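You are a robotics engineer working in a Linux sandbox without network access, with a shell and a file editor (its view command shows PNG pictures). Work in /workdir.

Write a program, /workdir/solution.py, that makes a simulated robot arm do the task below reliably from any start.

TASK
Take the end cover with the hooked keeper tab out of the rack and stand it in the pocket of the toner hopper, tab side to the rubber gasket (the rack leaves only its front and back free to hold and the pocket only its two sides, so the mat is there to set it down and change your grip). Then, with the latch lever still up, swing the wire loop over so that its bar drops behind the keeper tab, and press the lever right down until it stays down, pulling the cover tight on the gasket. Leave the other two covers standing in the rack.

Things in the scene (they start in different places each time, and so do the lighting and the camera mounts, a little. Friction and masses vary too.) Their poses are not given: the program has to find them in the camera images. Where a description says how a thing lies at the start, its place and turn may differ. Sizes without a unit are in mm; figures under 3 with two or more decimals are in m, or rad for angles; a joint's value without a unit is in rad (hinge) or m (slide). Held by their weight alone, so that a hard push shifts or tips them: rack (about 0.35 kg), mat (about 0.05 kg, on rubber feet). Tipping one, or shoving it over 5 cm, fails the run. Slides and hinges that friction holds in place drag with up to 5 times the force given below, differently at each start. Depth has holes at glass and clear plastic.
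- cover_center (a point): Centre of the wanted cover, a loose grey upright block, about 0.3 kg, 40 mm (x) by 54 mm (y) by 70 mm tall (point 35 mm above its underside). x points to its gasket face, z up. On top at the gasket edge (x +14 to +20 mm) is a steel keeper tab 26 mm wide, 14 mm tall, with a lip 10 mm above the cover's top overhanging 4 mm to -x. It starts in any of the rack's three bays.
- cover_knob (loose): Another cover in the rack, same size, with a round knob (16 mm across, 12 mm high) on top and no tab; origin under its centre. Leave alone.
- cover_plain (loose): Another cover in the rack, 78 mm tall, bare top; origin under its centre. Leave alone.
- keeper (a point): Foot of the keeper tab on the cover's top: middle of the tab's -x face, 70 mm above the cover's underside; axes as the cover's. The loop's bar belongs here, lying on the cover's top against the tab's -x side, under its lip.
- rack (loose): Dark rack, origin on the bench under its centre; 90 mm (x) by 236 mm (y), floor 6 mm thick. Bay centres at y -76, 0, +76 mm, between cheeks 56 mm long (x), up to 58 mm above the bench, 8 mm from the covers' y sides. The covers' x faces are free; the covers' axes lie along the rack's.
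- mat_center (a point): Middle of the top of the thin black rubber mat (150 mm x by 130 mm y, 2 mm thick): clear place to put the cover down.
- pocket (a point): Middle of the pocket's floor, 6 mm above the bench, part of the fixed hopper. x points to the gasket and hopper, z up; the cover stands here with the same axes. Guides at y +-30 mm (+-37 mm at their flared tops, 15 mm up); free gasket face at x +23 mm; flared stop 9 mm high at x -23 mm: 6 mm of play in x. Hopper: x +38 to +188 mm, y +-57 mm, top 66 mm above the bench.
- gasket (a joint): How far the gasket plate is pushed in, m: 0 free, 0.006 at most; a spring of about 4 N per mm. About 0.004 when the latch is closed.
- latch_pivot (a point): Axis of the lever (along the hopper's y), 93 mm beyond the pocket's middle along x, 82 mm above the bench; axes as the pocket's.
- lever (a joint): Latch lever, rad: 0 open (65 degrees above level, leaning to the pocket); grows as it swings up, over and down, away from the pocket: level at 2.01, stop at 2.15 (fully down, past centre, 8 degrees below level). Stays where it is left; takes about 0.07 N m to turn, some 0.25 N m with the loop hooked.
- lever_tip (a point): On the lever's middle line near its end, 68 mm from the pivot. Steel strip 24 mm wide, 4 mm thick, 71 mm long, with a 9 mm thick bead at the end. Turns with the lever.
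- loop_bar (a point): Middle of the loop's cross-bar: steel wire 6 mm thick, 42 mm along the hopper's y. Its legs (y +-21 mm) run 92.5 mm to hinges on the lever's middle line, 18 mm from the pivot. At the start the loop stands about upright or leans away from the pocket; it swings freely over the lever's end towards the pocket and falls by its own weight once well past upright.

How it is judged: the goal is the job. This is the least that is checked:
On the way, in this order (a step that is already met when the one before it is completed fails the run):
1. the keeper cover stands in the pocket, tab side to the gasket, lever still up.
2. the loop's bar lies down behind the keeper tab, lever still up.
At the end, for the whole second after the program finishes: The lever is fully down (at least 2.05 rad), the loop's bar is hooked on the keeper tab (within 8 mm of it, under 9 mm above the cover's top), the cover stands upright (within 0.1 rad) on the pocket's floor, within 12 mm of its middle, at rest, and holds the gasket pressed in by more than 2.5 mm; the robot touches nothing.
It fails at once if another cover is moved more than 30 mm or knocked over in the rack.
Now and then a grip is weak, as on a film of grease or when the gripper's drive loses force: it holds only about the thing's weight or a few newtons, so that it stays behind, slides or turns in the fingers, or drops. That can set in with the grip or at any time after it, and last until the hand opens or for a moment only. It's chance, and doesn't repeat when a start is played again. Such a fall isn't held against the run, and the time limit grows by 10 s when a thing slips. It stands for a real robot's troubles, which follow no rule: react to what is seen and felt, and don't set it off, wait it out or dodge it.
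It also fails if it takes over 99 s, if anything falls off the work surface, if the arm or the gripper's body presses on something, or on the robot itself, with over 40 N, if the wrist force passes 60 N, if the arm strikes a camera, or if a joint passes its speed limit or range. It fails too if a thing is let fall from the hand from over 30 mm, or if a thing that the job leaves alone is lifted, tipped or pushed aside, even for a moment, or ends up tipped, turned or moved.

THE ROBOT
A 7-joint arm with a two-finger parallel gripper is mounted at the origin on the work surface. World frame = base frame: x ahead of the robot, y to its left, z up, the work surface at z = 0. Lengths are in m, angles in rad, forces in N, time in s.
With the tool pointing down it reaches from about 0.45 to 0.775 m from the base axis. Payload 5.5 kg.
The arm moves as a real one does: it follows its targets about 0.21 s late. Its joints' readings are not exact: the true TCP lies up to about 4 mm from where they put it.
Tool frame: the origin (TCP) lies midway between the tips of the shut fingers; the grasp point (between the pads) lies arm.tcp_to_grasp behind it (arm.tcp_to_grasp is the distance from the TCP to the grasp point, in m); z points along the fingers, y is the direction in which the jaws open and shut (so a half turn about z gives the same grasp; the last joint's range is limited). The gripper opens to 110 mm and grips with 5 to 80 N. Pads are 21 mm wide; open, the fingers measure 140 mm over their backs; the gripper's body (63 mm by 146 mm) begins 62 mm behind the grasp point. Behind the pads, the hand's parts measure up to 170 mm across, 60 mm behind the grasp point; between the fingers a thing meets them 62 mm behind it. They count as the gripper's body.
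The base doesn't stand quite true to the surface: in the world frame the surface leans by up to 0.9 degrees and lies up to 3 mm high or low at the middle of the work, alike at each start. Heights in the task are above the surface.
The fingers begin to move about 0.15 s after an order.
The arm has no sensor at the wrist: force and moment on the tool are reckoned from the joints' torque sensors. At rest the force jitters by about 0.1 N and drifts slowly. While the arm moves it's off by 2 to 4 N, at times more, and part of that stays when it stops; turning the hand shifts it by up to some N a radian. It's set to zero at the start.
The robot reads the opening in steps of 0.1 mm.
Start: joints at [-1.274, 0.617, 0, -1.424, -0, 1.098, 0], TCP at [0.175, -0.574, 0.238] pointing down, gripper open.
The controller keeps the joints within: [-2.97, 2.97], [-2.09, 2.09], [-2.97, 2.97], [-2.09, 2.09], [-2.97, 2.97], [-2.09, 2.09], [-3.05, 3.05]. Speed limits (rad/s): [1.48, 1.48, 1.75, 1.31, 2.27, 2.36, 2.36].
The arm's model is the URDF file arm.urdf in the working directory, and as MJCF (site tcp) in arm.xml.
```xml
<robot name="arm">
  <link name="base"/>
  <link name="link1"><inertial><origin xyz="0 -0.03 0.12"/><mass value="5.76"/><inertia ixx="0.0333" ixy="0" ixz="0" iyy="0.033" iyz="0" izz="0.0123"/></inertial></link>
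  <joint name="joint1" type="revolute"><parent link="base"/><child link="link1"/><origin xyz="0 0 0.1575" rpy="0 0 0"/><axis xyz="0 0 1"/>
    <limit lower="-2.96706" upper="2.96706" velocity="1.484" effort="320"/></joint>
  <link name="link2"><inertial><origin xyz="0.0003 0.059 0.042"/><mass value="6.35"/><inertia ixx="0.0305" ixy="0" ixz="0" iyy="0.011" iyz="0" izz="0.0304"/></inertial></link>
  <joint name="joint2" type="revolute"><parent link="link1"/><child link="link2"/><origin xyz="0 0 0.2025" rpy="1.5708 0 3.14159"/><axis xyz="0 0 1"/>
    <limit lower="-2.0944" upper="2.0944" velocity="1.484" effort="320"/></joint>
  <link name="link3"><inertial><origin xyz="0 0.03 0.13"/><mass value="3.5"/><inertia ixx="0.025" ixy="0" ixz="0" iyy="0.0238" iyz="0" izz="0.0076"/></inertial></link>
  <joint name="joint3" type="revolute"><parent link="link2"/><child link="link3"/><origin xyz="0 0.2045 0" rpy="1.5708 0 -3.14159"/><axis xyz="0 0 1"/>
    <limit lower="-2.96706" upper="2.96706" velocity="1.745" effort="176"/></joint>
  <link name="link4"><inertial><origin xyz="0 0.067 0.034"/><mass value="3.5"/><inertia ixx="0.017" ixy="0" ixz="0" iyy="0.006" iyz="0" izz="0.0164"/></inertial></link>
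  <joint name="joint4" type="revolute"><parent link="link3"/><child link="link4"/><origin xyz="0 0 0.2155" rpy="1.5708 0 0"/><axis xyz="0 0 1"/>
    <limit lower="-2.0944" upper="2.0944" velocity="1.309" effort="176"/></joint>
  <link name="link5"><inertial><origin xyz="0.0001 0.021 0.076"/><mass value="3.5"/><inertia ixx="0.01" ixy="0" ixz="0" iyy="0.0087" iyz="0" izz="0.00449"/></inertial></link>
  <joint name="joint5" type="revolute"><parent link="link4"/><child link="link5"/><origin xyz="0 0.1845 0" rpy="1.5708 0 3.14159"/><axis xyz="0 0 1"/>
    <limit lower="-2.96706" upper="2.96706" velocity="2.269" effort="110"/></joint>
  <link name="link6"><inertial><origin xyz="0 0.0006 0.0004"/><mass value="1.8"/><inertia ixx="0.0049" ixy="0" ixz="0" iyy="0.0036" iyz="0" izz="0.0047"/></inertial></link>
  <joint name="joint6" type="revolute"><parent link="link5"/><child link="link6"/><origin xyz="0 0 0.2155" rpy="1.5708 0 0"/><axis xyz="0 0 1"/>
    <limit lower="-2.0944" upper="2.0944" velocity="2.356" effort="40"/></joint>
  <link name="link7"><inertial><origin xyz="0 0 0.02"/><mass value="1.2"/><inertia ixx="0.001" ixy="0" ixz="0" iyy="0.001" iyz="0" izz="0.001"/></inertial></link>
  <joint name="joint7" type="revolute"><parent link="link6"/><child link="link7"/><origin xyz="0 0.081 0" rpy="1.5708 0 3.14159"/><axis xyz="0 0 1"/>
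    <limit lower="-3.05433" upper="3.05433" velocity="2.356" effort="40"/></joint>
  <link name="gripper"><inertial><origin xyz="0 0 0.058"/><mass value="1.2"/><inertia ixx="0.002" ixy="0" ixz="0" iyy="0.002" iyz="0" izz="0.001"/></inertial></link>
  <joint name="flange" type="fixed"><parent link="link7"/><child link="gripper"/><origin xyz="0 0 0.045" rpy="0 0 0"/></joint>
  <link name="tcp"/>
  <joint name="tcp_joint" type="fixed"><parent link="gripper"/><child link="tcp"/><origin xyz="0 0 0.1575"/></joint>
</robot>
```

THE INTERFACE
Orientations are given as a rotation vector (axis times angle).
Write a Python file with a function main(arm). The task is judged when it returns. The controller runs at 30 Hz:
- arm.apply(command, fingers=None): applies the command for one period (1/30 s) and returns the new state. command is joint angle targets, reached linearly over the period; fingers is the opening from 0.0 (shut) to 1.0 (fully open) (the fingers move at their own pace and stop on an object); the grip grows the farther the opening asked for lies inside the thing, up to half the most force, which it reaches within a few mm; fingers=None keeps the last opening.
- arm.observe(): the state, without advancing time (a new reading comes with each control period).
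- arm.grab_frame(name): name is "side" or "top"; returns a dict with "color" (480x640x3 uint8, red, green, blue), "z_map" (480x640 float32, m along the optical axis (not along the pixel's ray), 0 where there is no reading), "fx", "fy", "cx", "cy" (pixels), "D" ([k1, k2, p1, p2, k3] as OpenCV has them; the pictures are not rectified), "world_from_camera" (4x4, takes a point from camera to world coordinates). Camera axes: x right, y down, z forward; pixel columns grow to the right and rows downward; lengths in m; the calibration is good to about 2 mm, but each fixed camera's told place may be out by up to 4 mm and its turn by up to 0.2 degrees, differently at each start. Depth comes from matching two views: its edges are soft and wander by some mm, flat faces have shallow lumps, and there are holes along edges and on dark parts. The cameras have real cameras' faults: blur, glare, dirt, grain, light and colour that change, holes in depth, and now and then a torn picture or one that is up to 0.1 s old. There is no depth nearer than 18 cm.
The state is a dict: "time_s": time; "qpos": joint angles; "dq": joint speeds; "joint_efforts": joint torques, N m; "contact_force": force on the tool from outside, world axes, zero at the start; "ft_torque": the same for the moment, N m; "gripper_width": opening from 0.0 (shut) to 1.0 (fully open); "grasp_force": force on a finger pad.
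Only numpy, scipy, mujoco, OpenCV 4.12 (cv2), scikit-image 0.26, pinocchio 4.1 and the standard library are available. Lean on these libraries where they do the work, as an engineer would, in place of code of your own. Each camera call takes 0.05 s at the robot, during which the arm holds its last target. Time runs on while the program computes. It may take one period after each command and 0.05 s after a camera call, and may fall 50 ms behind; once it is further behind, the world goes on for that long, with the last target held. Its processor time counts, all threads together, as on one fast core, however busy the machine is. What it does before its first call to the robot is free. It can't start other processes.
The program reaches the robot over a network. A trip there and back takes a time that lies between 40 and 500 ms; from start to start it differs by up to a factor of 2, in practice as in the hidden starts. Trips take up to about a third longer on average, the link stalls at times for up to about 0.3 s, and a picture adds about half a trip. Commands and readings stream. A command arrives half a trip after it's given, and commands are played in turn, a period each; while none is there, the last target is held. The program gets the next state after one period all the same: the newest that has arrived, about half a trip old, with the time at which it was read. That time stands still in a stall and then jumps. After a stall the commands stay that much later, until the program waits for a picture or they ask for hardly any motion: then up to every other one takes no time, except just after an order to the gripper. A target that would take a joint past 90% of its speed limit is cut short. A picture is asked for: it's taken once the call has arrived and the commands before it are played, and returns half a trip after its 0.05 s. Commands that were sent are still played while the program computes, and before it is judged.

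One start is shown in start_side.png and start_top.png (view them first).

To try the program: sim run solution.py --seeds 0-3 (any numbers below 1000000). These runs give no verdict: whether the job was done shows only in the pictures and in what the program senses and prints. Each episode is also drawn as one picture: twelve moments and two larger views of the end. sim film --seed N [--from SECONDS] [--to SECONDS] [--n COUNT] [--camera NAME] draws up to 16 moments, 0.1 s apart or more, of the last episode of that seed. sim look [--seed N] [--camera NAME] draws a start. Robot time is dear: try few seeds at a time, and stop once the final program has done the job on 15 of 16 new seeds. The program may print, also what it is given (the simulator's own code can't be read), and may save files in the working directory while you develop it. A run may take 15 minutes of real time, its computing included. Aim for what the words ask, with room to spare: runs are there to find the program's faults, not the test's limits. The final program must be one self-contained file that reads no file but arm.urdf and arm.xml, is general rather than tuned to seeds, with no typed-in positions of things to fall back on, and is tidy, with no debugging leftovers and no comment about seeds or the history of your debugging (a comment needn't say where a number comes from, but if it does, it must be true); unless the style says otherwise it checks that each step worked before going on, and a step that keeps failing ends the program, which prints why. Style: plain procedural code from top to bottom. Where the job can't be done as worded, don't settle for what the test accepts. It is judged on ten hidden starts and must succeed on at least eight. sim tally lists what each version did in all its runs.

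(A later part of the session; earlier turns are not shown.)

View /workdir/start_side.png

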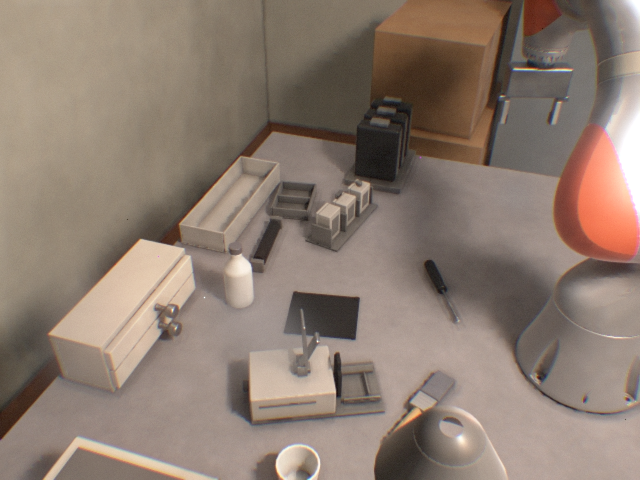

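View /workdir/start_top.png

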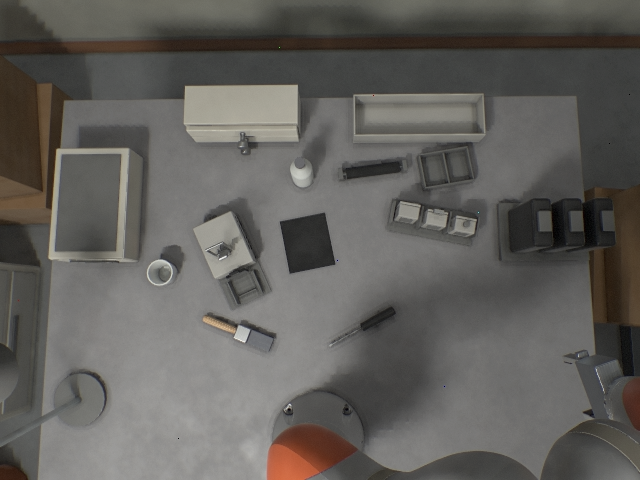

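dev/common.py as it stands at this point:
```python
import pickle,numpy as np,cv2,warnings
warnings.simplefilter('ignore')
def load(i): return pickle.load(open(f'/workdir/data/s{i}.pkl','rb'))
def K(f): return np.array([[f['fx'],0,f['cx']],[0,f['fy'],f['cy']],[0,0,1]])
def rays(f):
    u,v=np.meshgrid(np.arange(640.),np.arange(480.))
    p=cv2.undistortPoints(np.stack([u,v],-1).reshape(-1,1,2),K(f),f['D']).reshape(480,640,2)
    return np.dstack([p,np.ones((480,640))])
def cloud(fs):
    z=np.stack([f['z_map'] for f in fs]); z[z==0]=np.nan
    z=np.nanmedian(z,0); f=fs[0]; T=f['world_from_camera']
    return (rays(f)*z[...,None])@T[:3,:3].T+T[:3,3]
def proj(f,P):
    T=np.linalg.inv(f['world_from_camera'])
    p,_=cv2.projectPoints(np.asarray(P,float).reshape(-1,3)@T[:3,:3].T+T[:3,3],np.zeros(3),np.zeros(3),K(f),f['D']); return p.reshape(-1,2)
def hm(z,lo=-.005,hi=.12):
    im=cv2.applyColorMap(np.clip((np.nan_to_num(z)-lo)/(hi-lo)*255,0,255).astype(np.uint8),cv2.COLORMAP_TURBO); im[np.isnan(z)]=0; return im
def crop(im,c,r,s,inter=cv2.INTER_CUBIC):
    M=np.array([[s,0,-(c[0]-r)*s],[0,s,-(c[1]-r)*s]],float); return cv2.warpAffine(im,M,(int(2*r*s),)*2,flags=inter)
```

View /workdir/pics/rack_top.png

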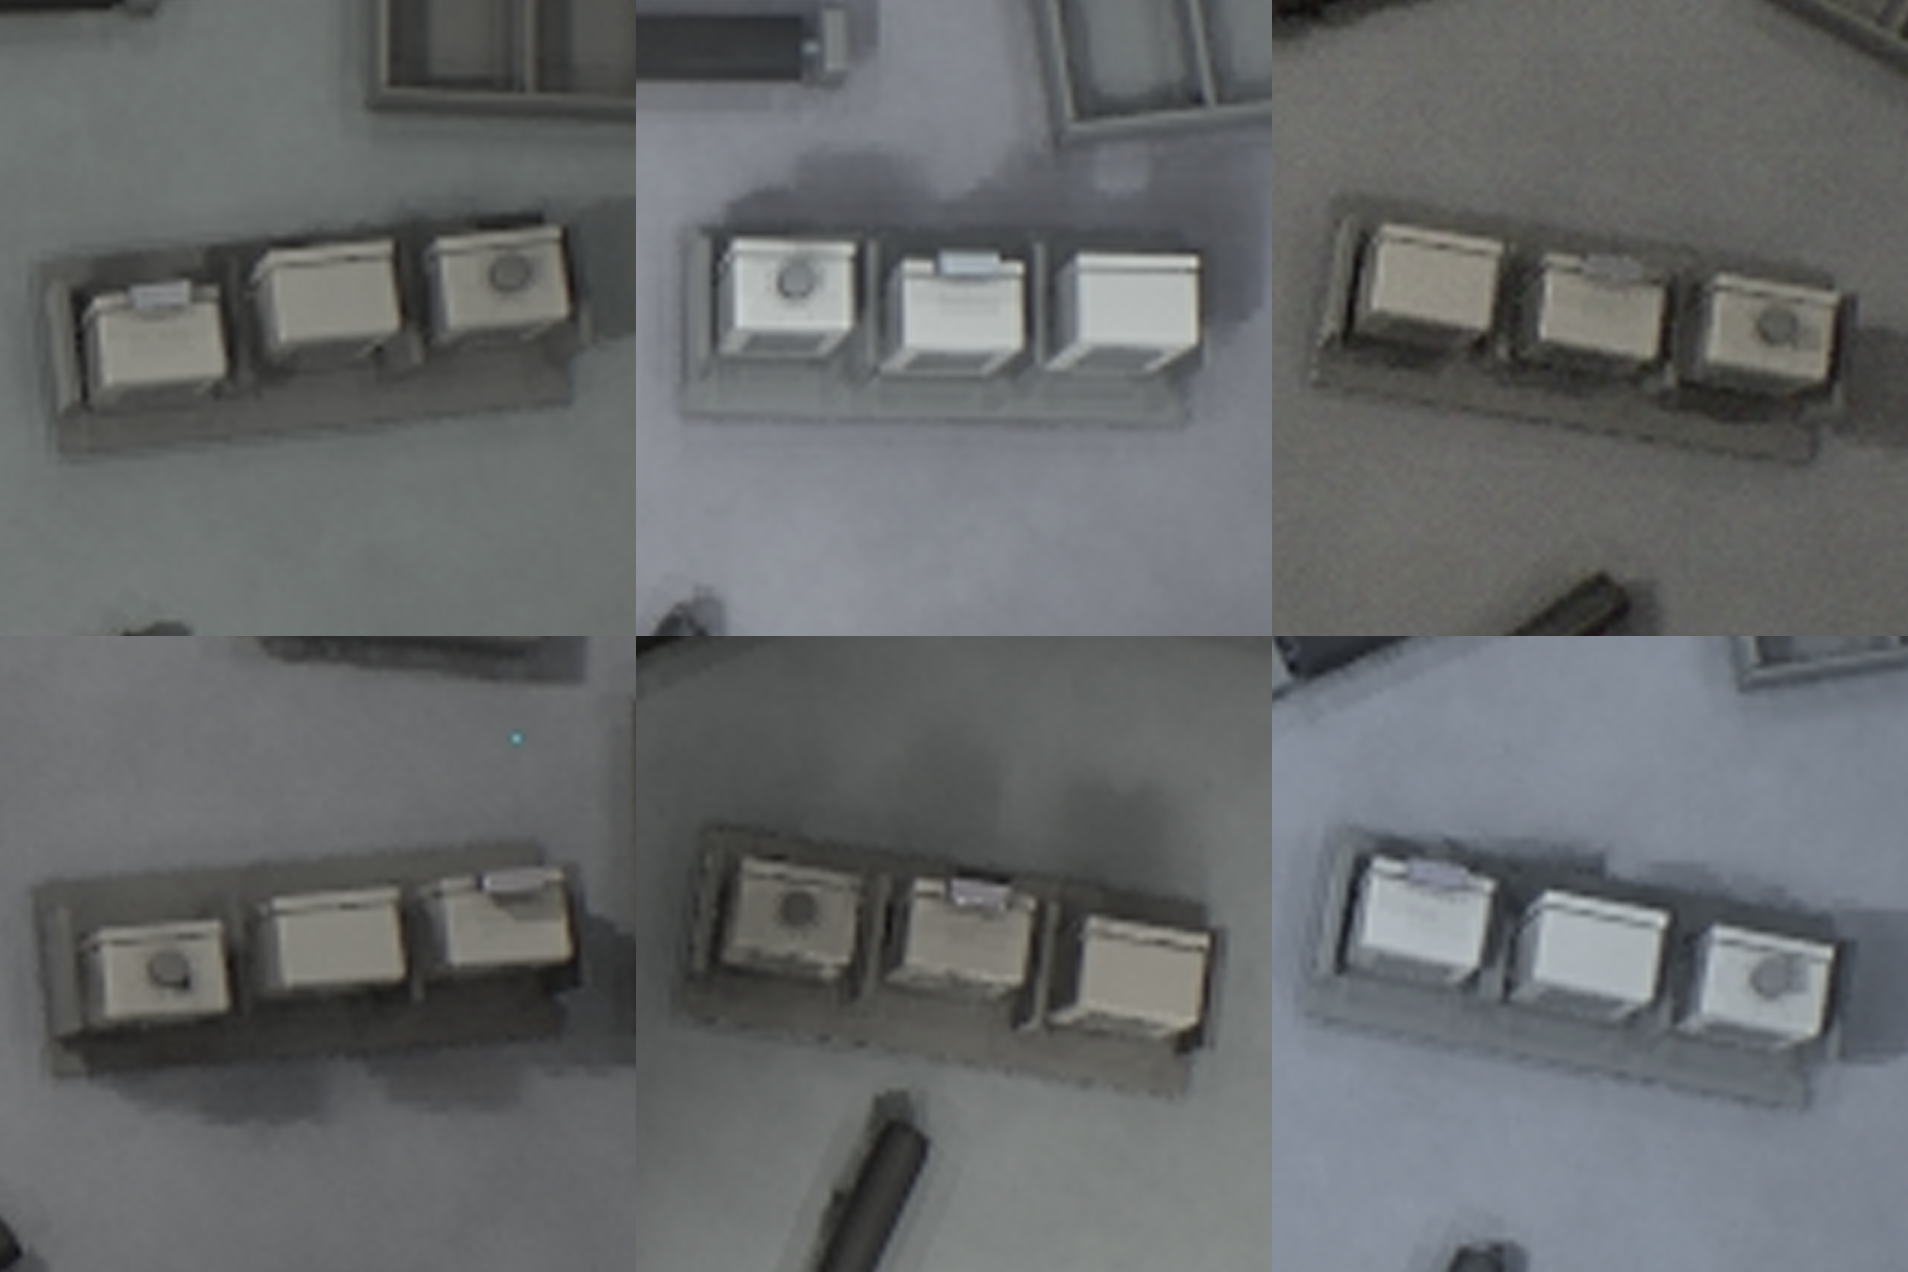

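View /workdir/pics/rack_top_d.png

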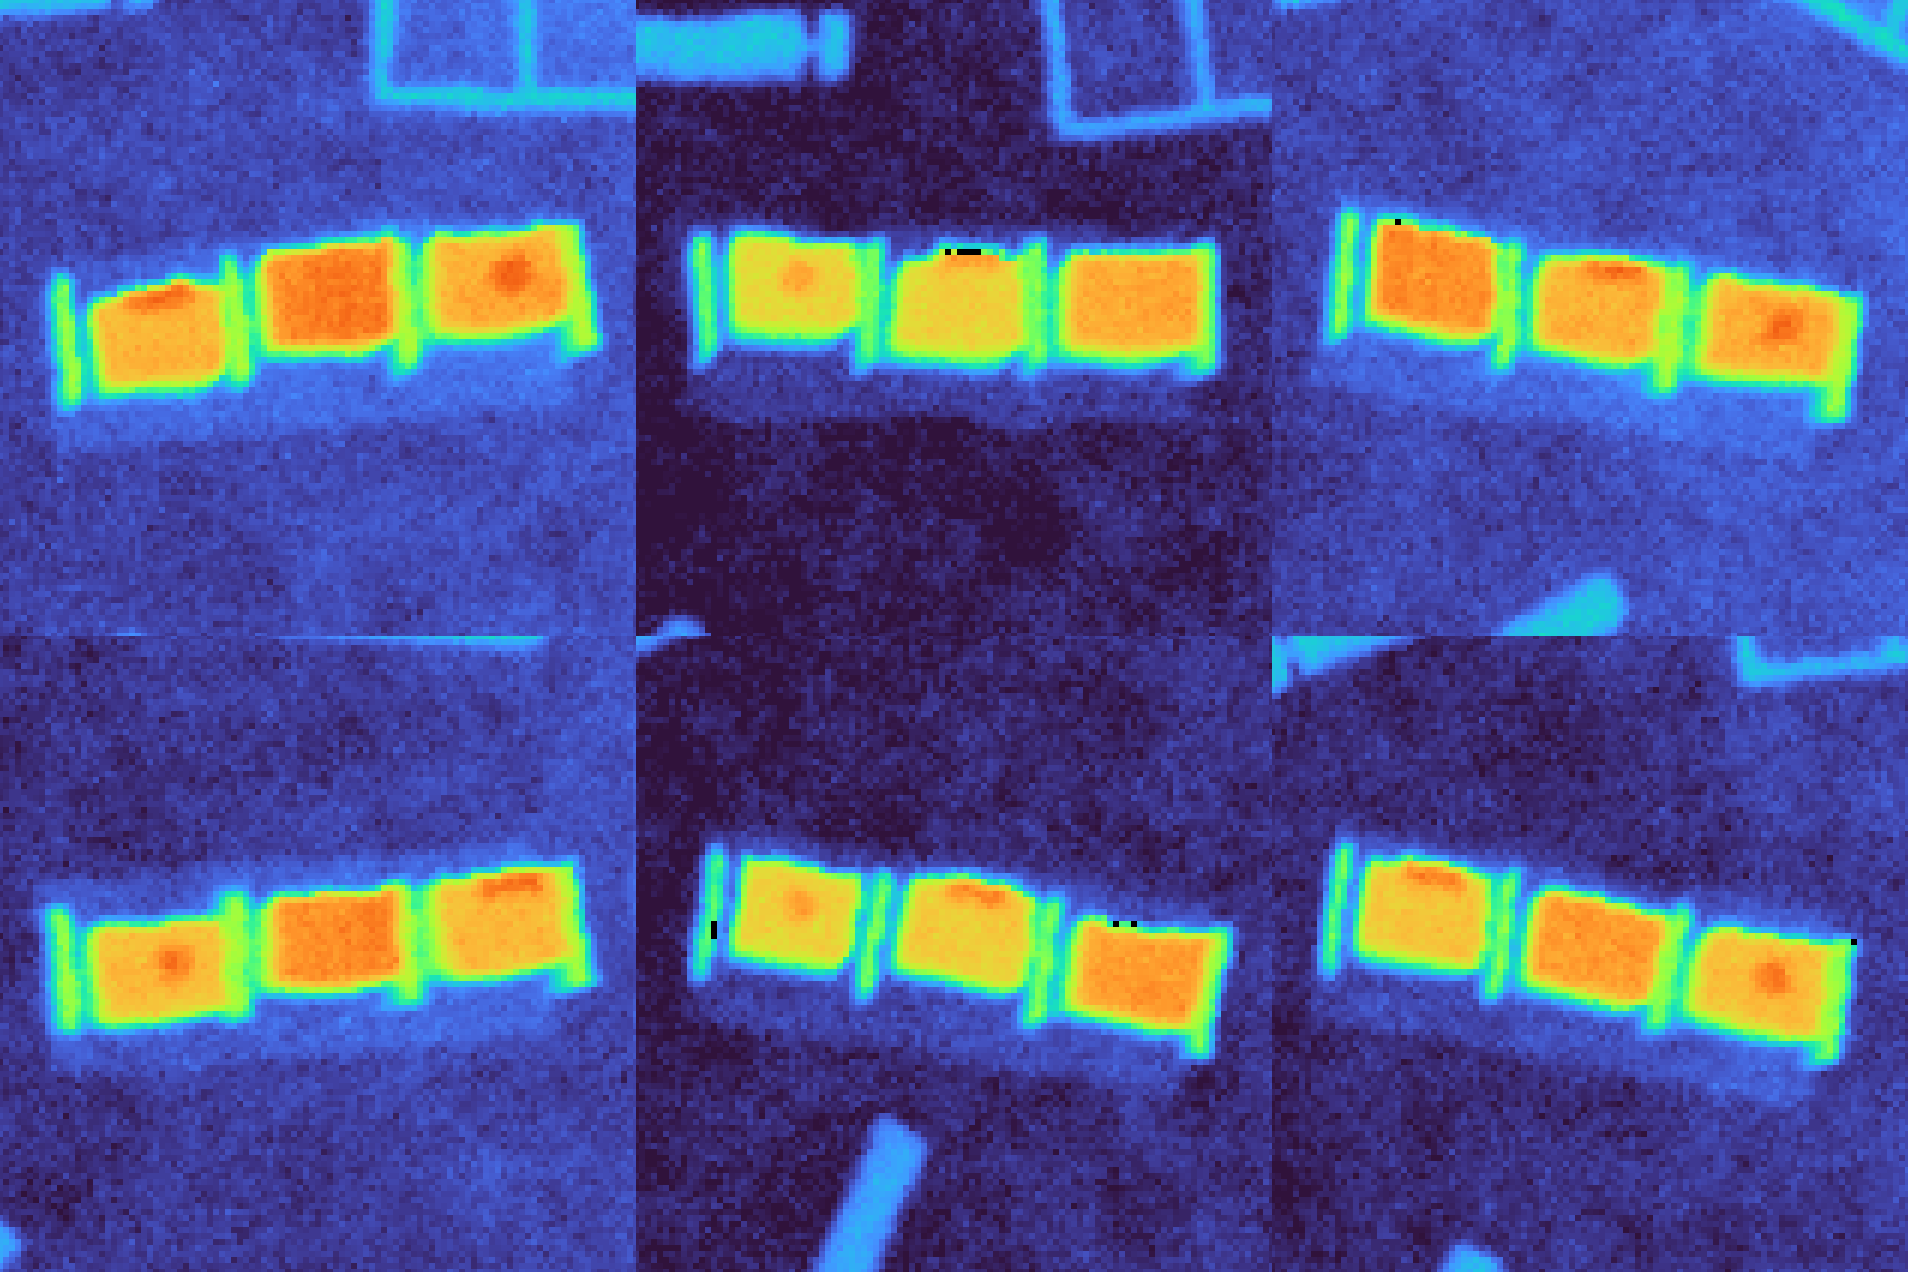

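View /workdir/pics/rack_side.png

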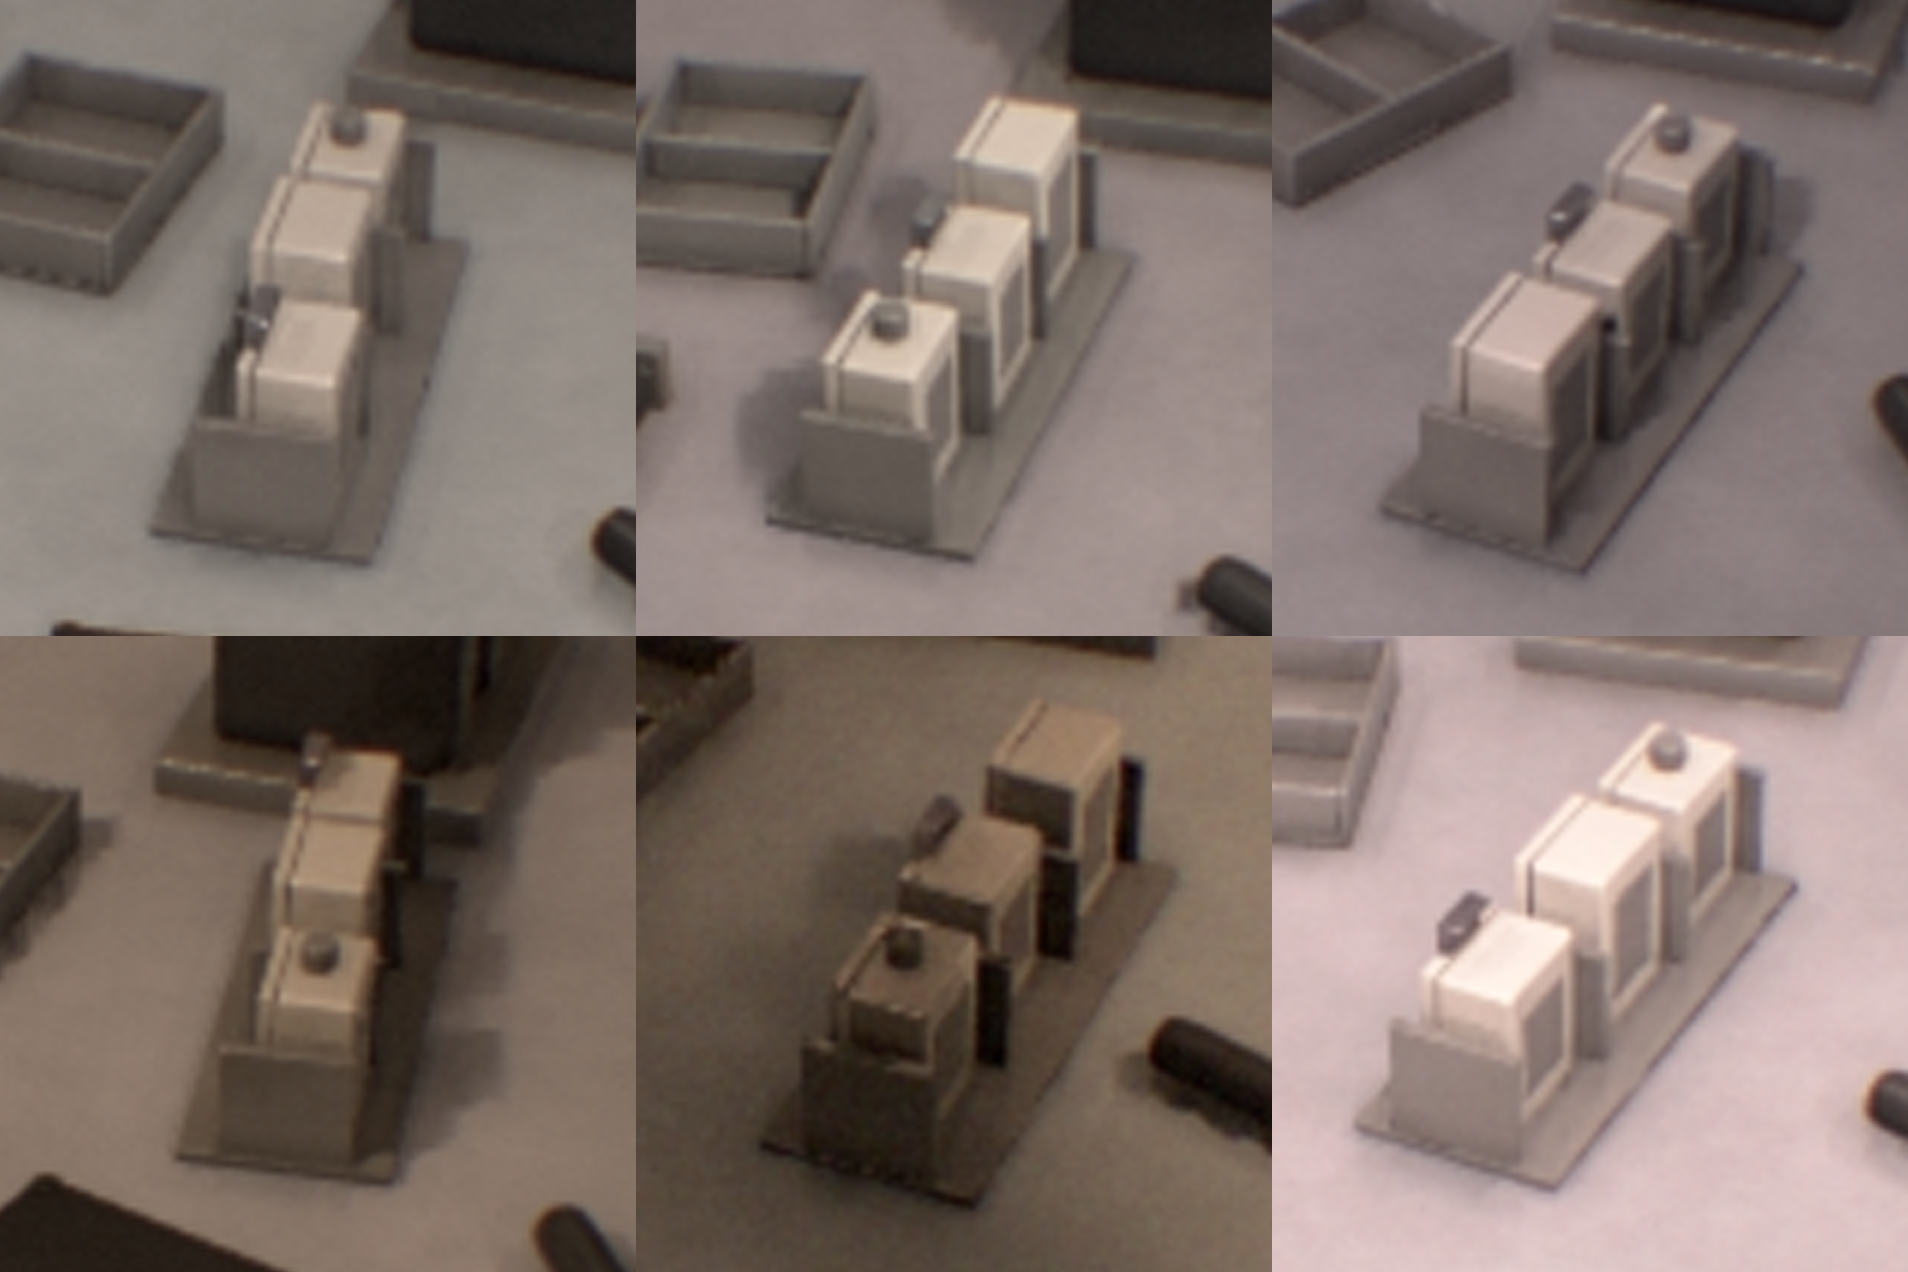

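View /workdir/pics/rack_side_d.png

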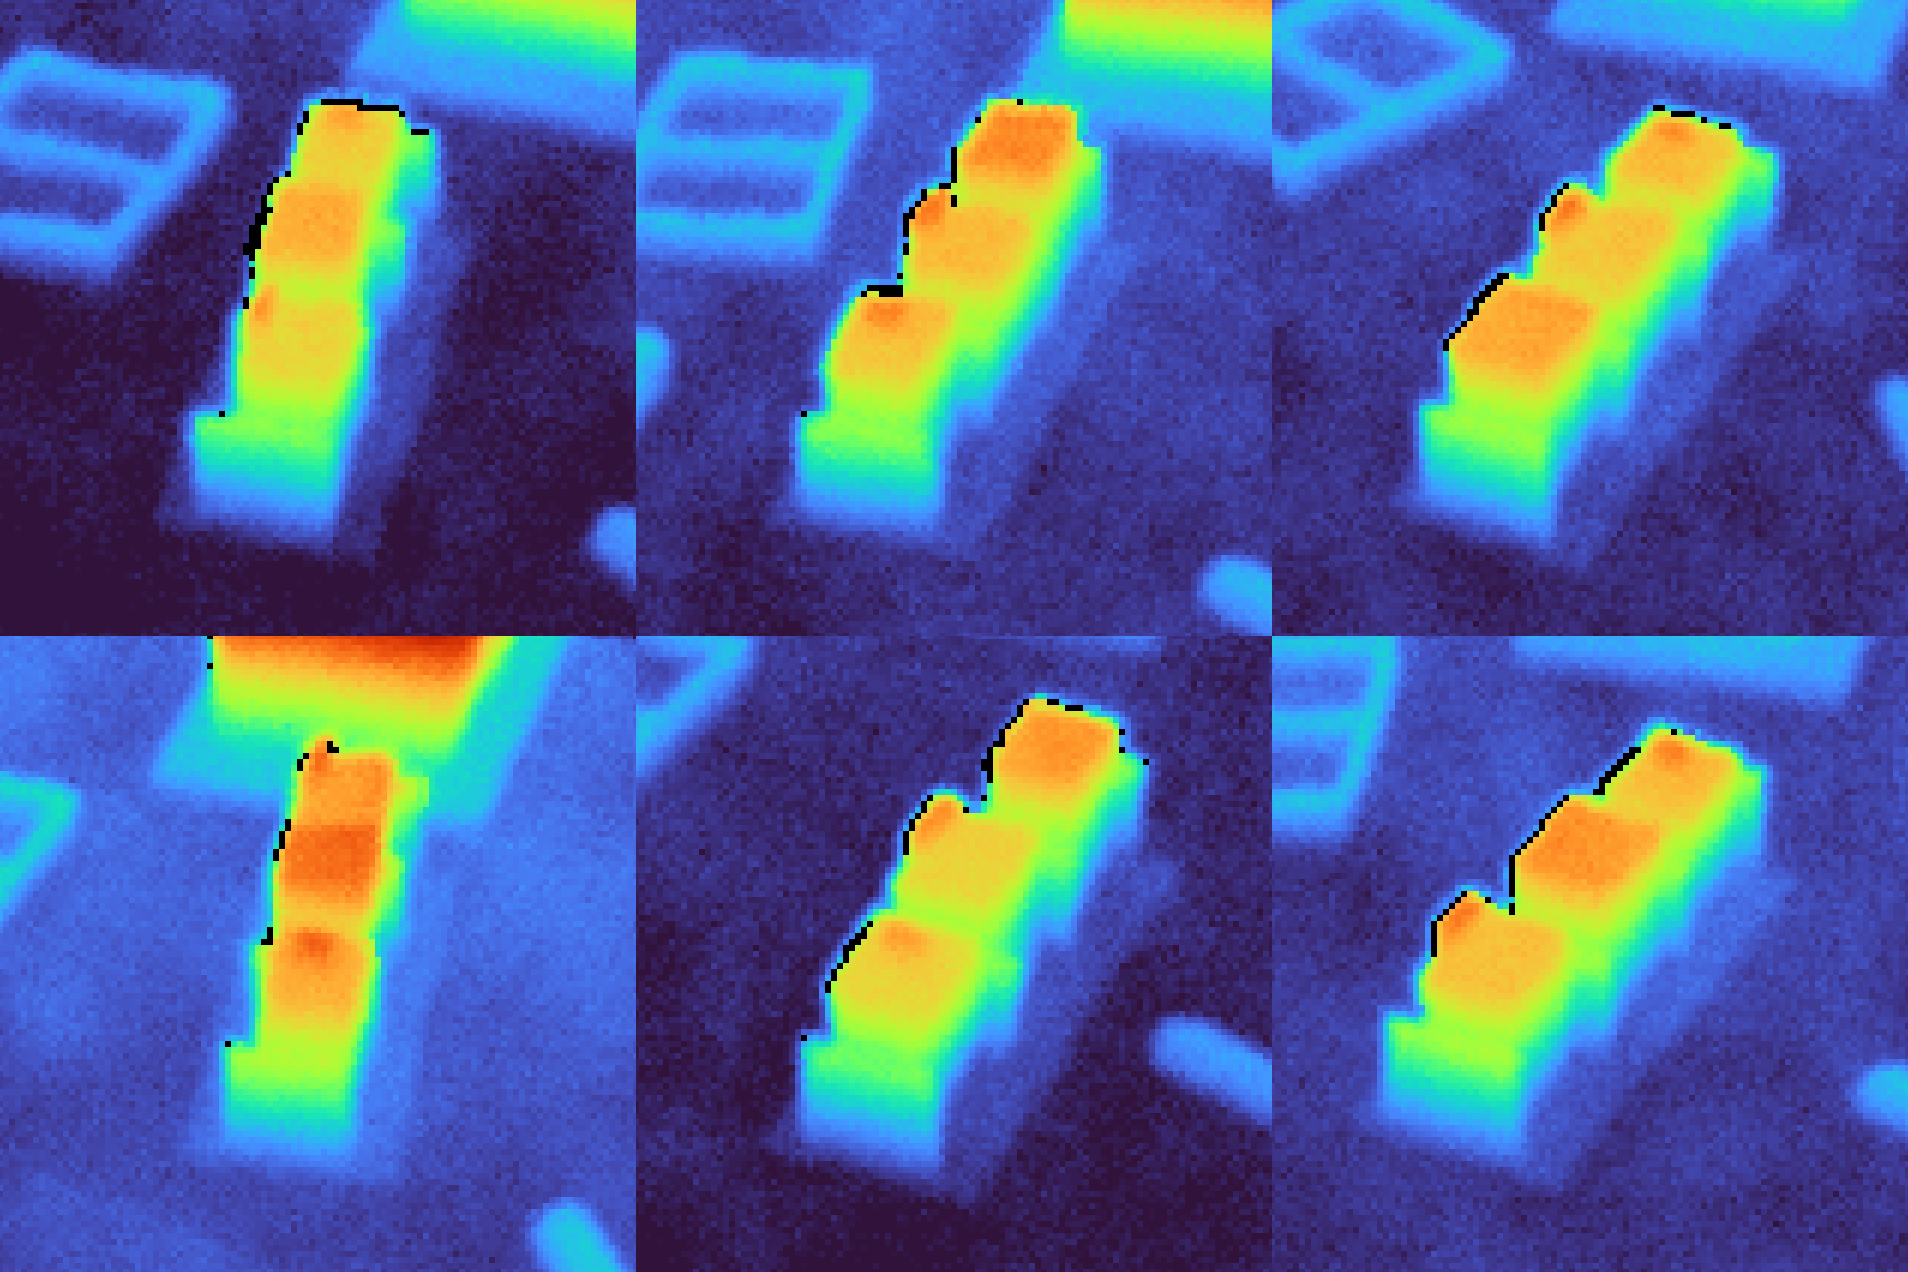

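```bash
cd /workdir/dev; cat > v3.py <<'E'
from common import *
ims=[]
for i in range(6):
    fr=load(i); row=[]
    for n in ('top','side'):
        P=cloud(fr[n]); m=(P[...,0]>.25)&(P[...,0]<.85)&(abs(P[...,1])<.5)&(abs(P[...,2])<.02)
        Q=P[m]; A=np.c_[Q[:,0]-.6,Q[:,1],np.ones(len(Q))]; w=np.ones(len(Q),bool)
        for t in(.008,.004,.003,.003):
            c=np.linalg.lstsq(A[w],Q[w,2],rcond=None)[0]; w=abs(A@c-Q[:,2])<t
        z=np.stack([f['z_map'] for f in fr[n]])
        print(i,n,np.round(c*1000,1),'res',np.std((A@c-Q[:,2])[w])*1000,'temporal',np.median(z.std(0)[m])*1000)
        h=P[...,2]-(c[0]*(P[...,0]-.6)+c[1]*P[...,1]+c[2])
        row.append(hm(h,-.006,.008))
    ims.append(np.vstack(row))
cv2.imwrite('../pics/a.png',np.hstack(ims[:3]))
f=load(0)['side']; col=np.mean([x['color'] for x in f],0).astype(np.uint8)[:,:,::-1].copy()
f=load(0)['top']; col2=np.mean([x['color'] for x in f],0).astype(np.uint8)[:,:,::-1].copy()
cv2.imwrite('../pics/b.png',np.hstack([crop(col,(540,75),60,6),crop(col2,(590,390),60,6)]))
E
python v3.py
```

View /workdir/pics/a.png

View /workdir/pics/b.png

```text
0 top [  1.4 -14.3   1.1] res 1.4692954319125886 temporal 2.6421697
0 side [ -3.1 -14.1  -7.1] res 1.3140846932606596 temporal 2.3892736
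1 top [  0.2 -11.5  -6.1] res 1.4976636967567056 temporal 2.7720158
1 side [ -0.9 -15.4  -2.5] res 1.4004717899284864 temporal 2.513436
2 top [  2.9 -15.1   1.7] res 1.4856358035805262 temporal 2.7355146
2 side [  3.  -14.1  -2.3] res 1.373604365557564 temporal 2.520295
3 top [  1.4 -18.1  -3.3] res 1.4938981499924147 temporal 2.7601953
3 side [  1.1 -19.5   1. ] res 1.3503365457422458 temporal 2.4215574
4 top [ -0.5 -15.9  -5.1] res 1.4957997234677203 temporal 2.786632
4 side [  0.1 -13.3  -5.3] res 1.335717756414753 temporal 2.4860163
5 top [  0.9 -15.1  -3.1] res 1.474019747698488 temporal 2.7134993
5 side [  1.4 -14.   -0.9] res 1.3655606880010576 temporal 2.484279
```

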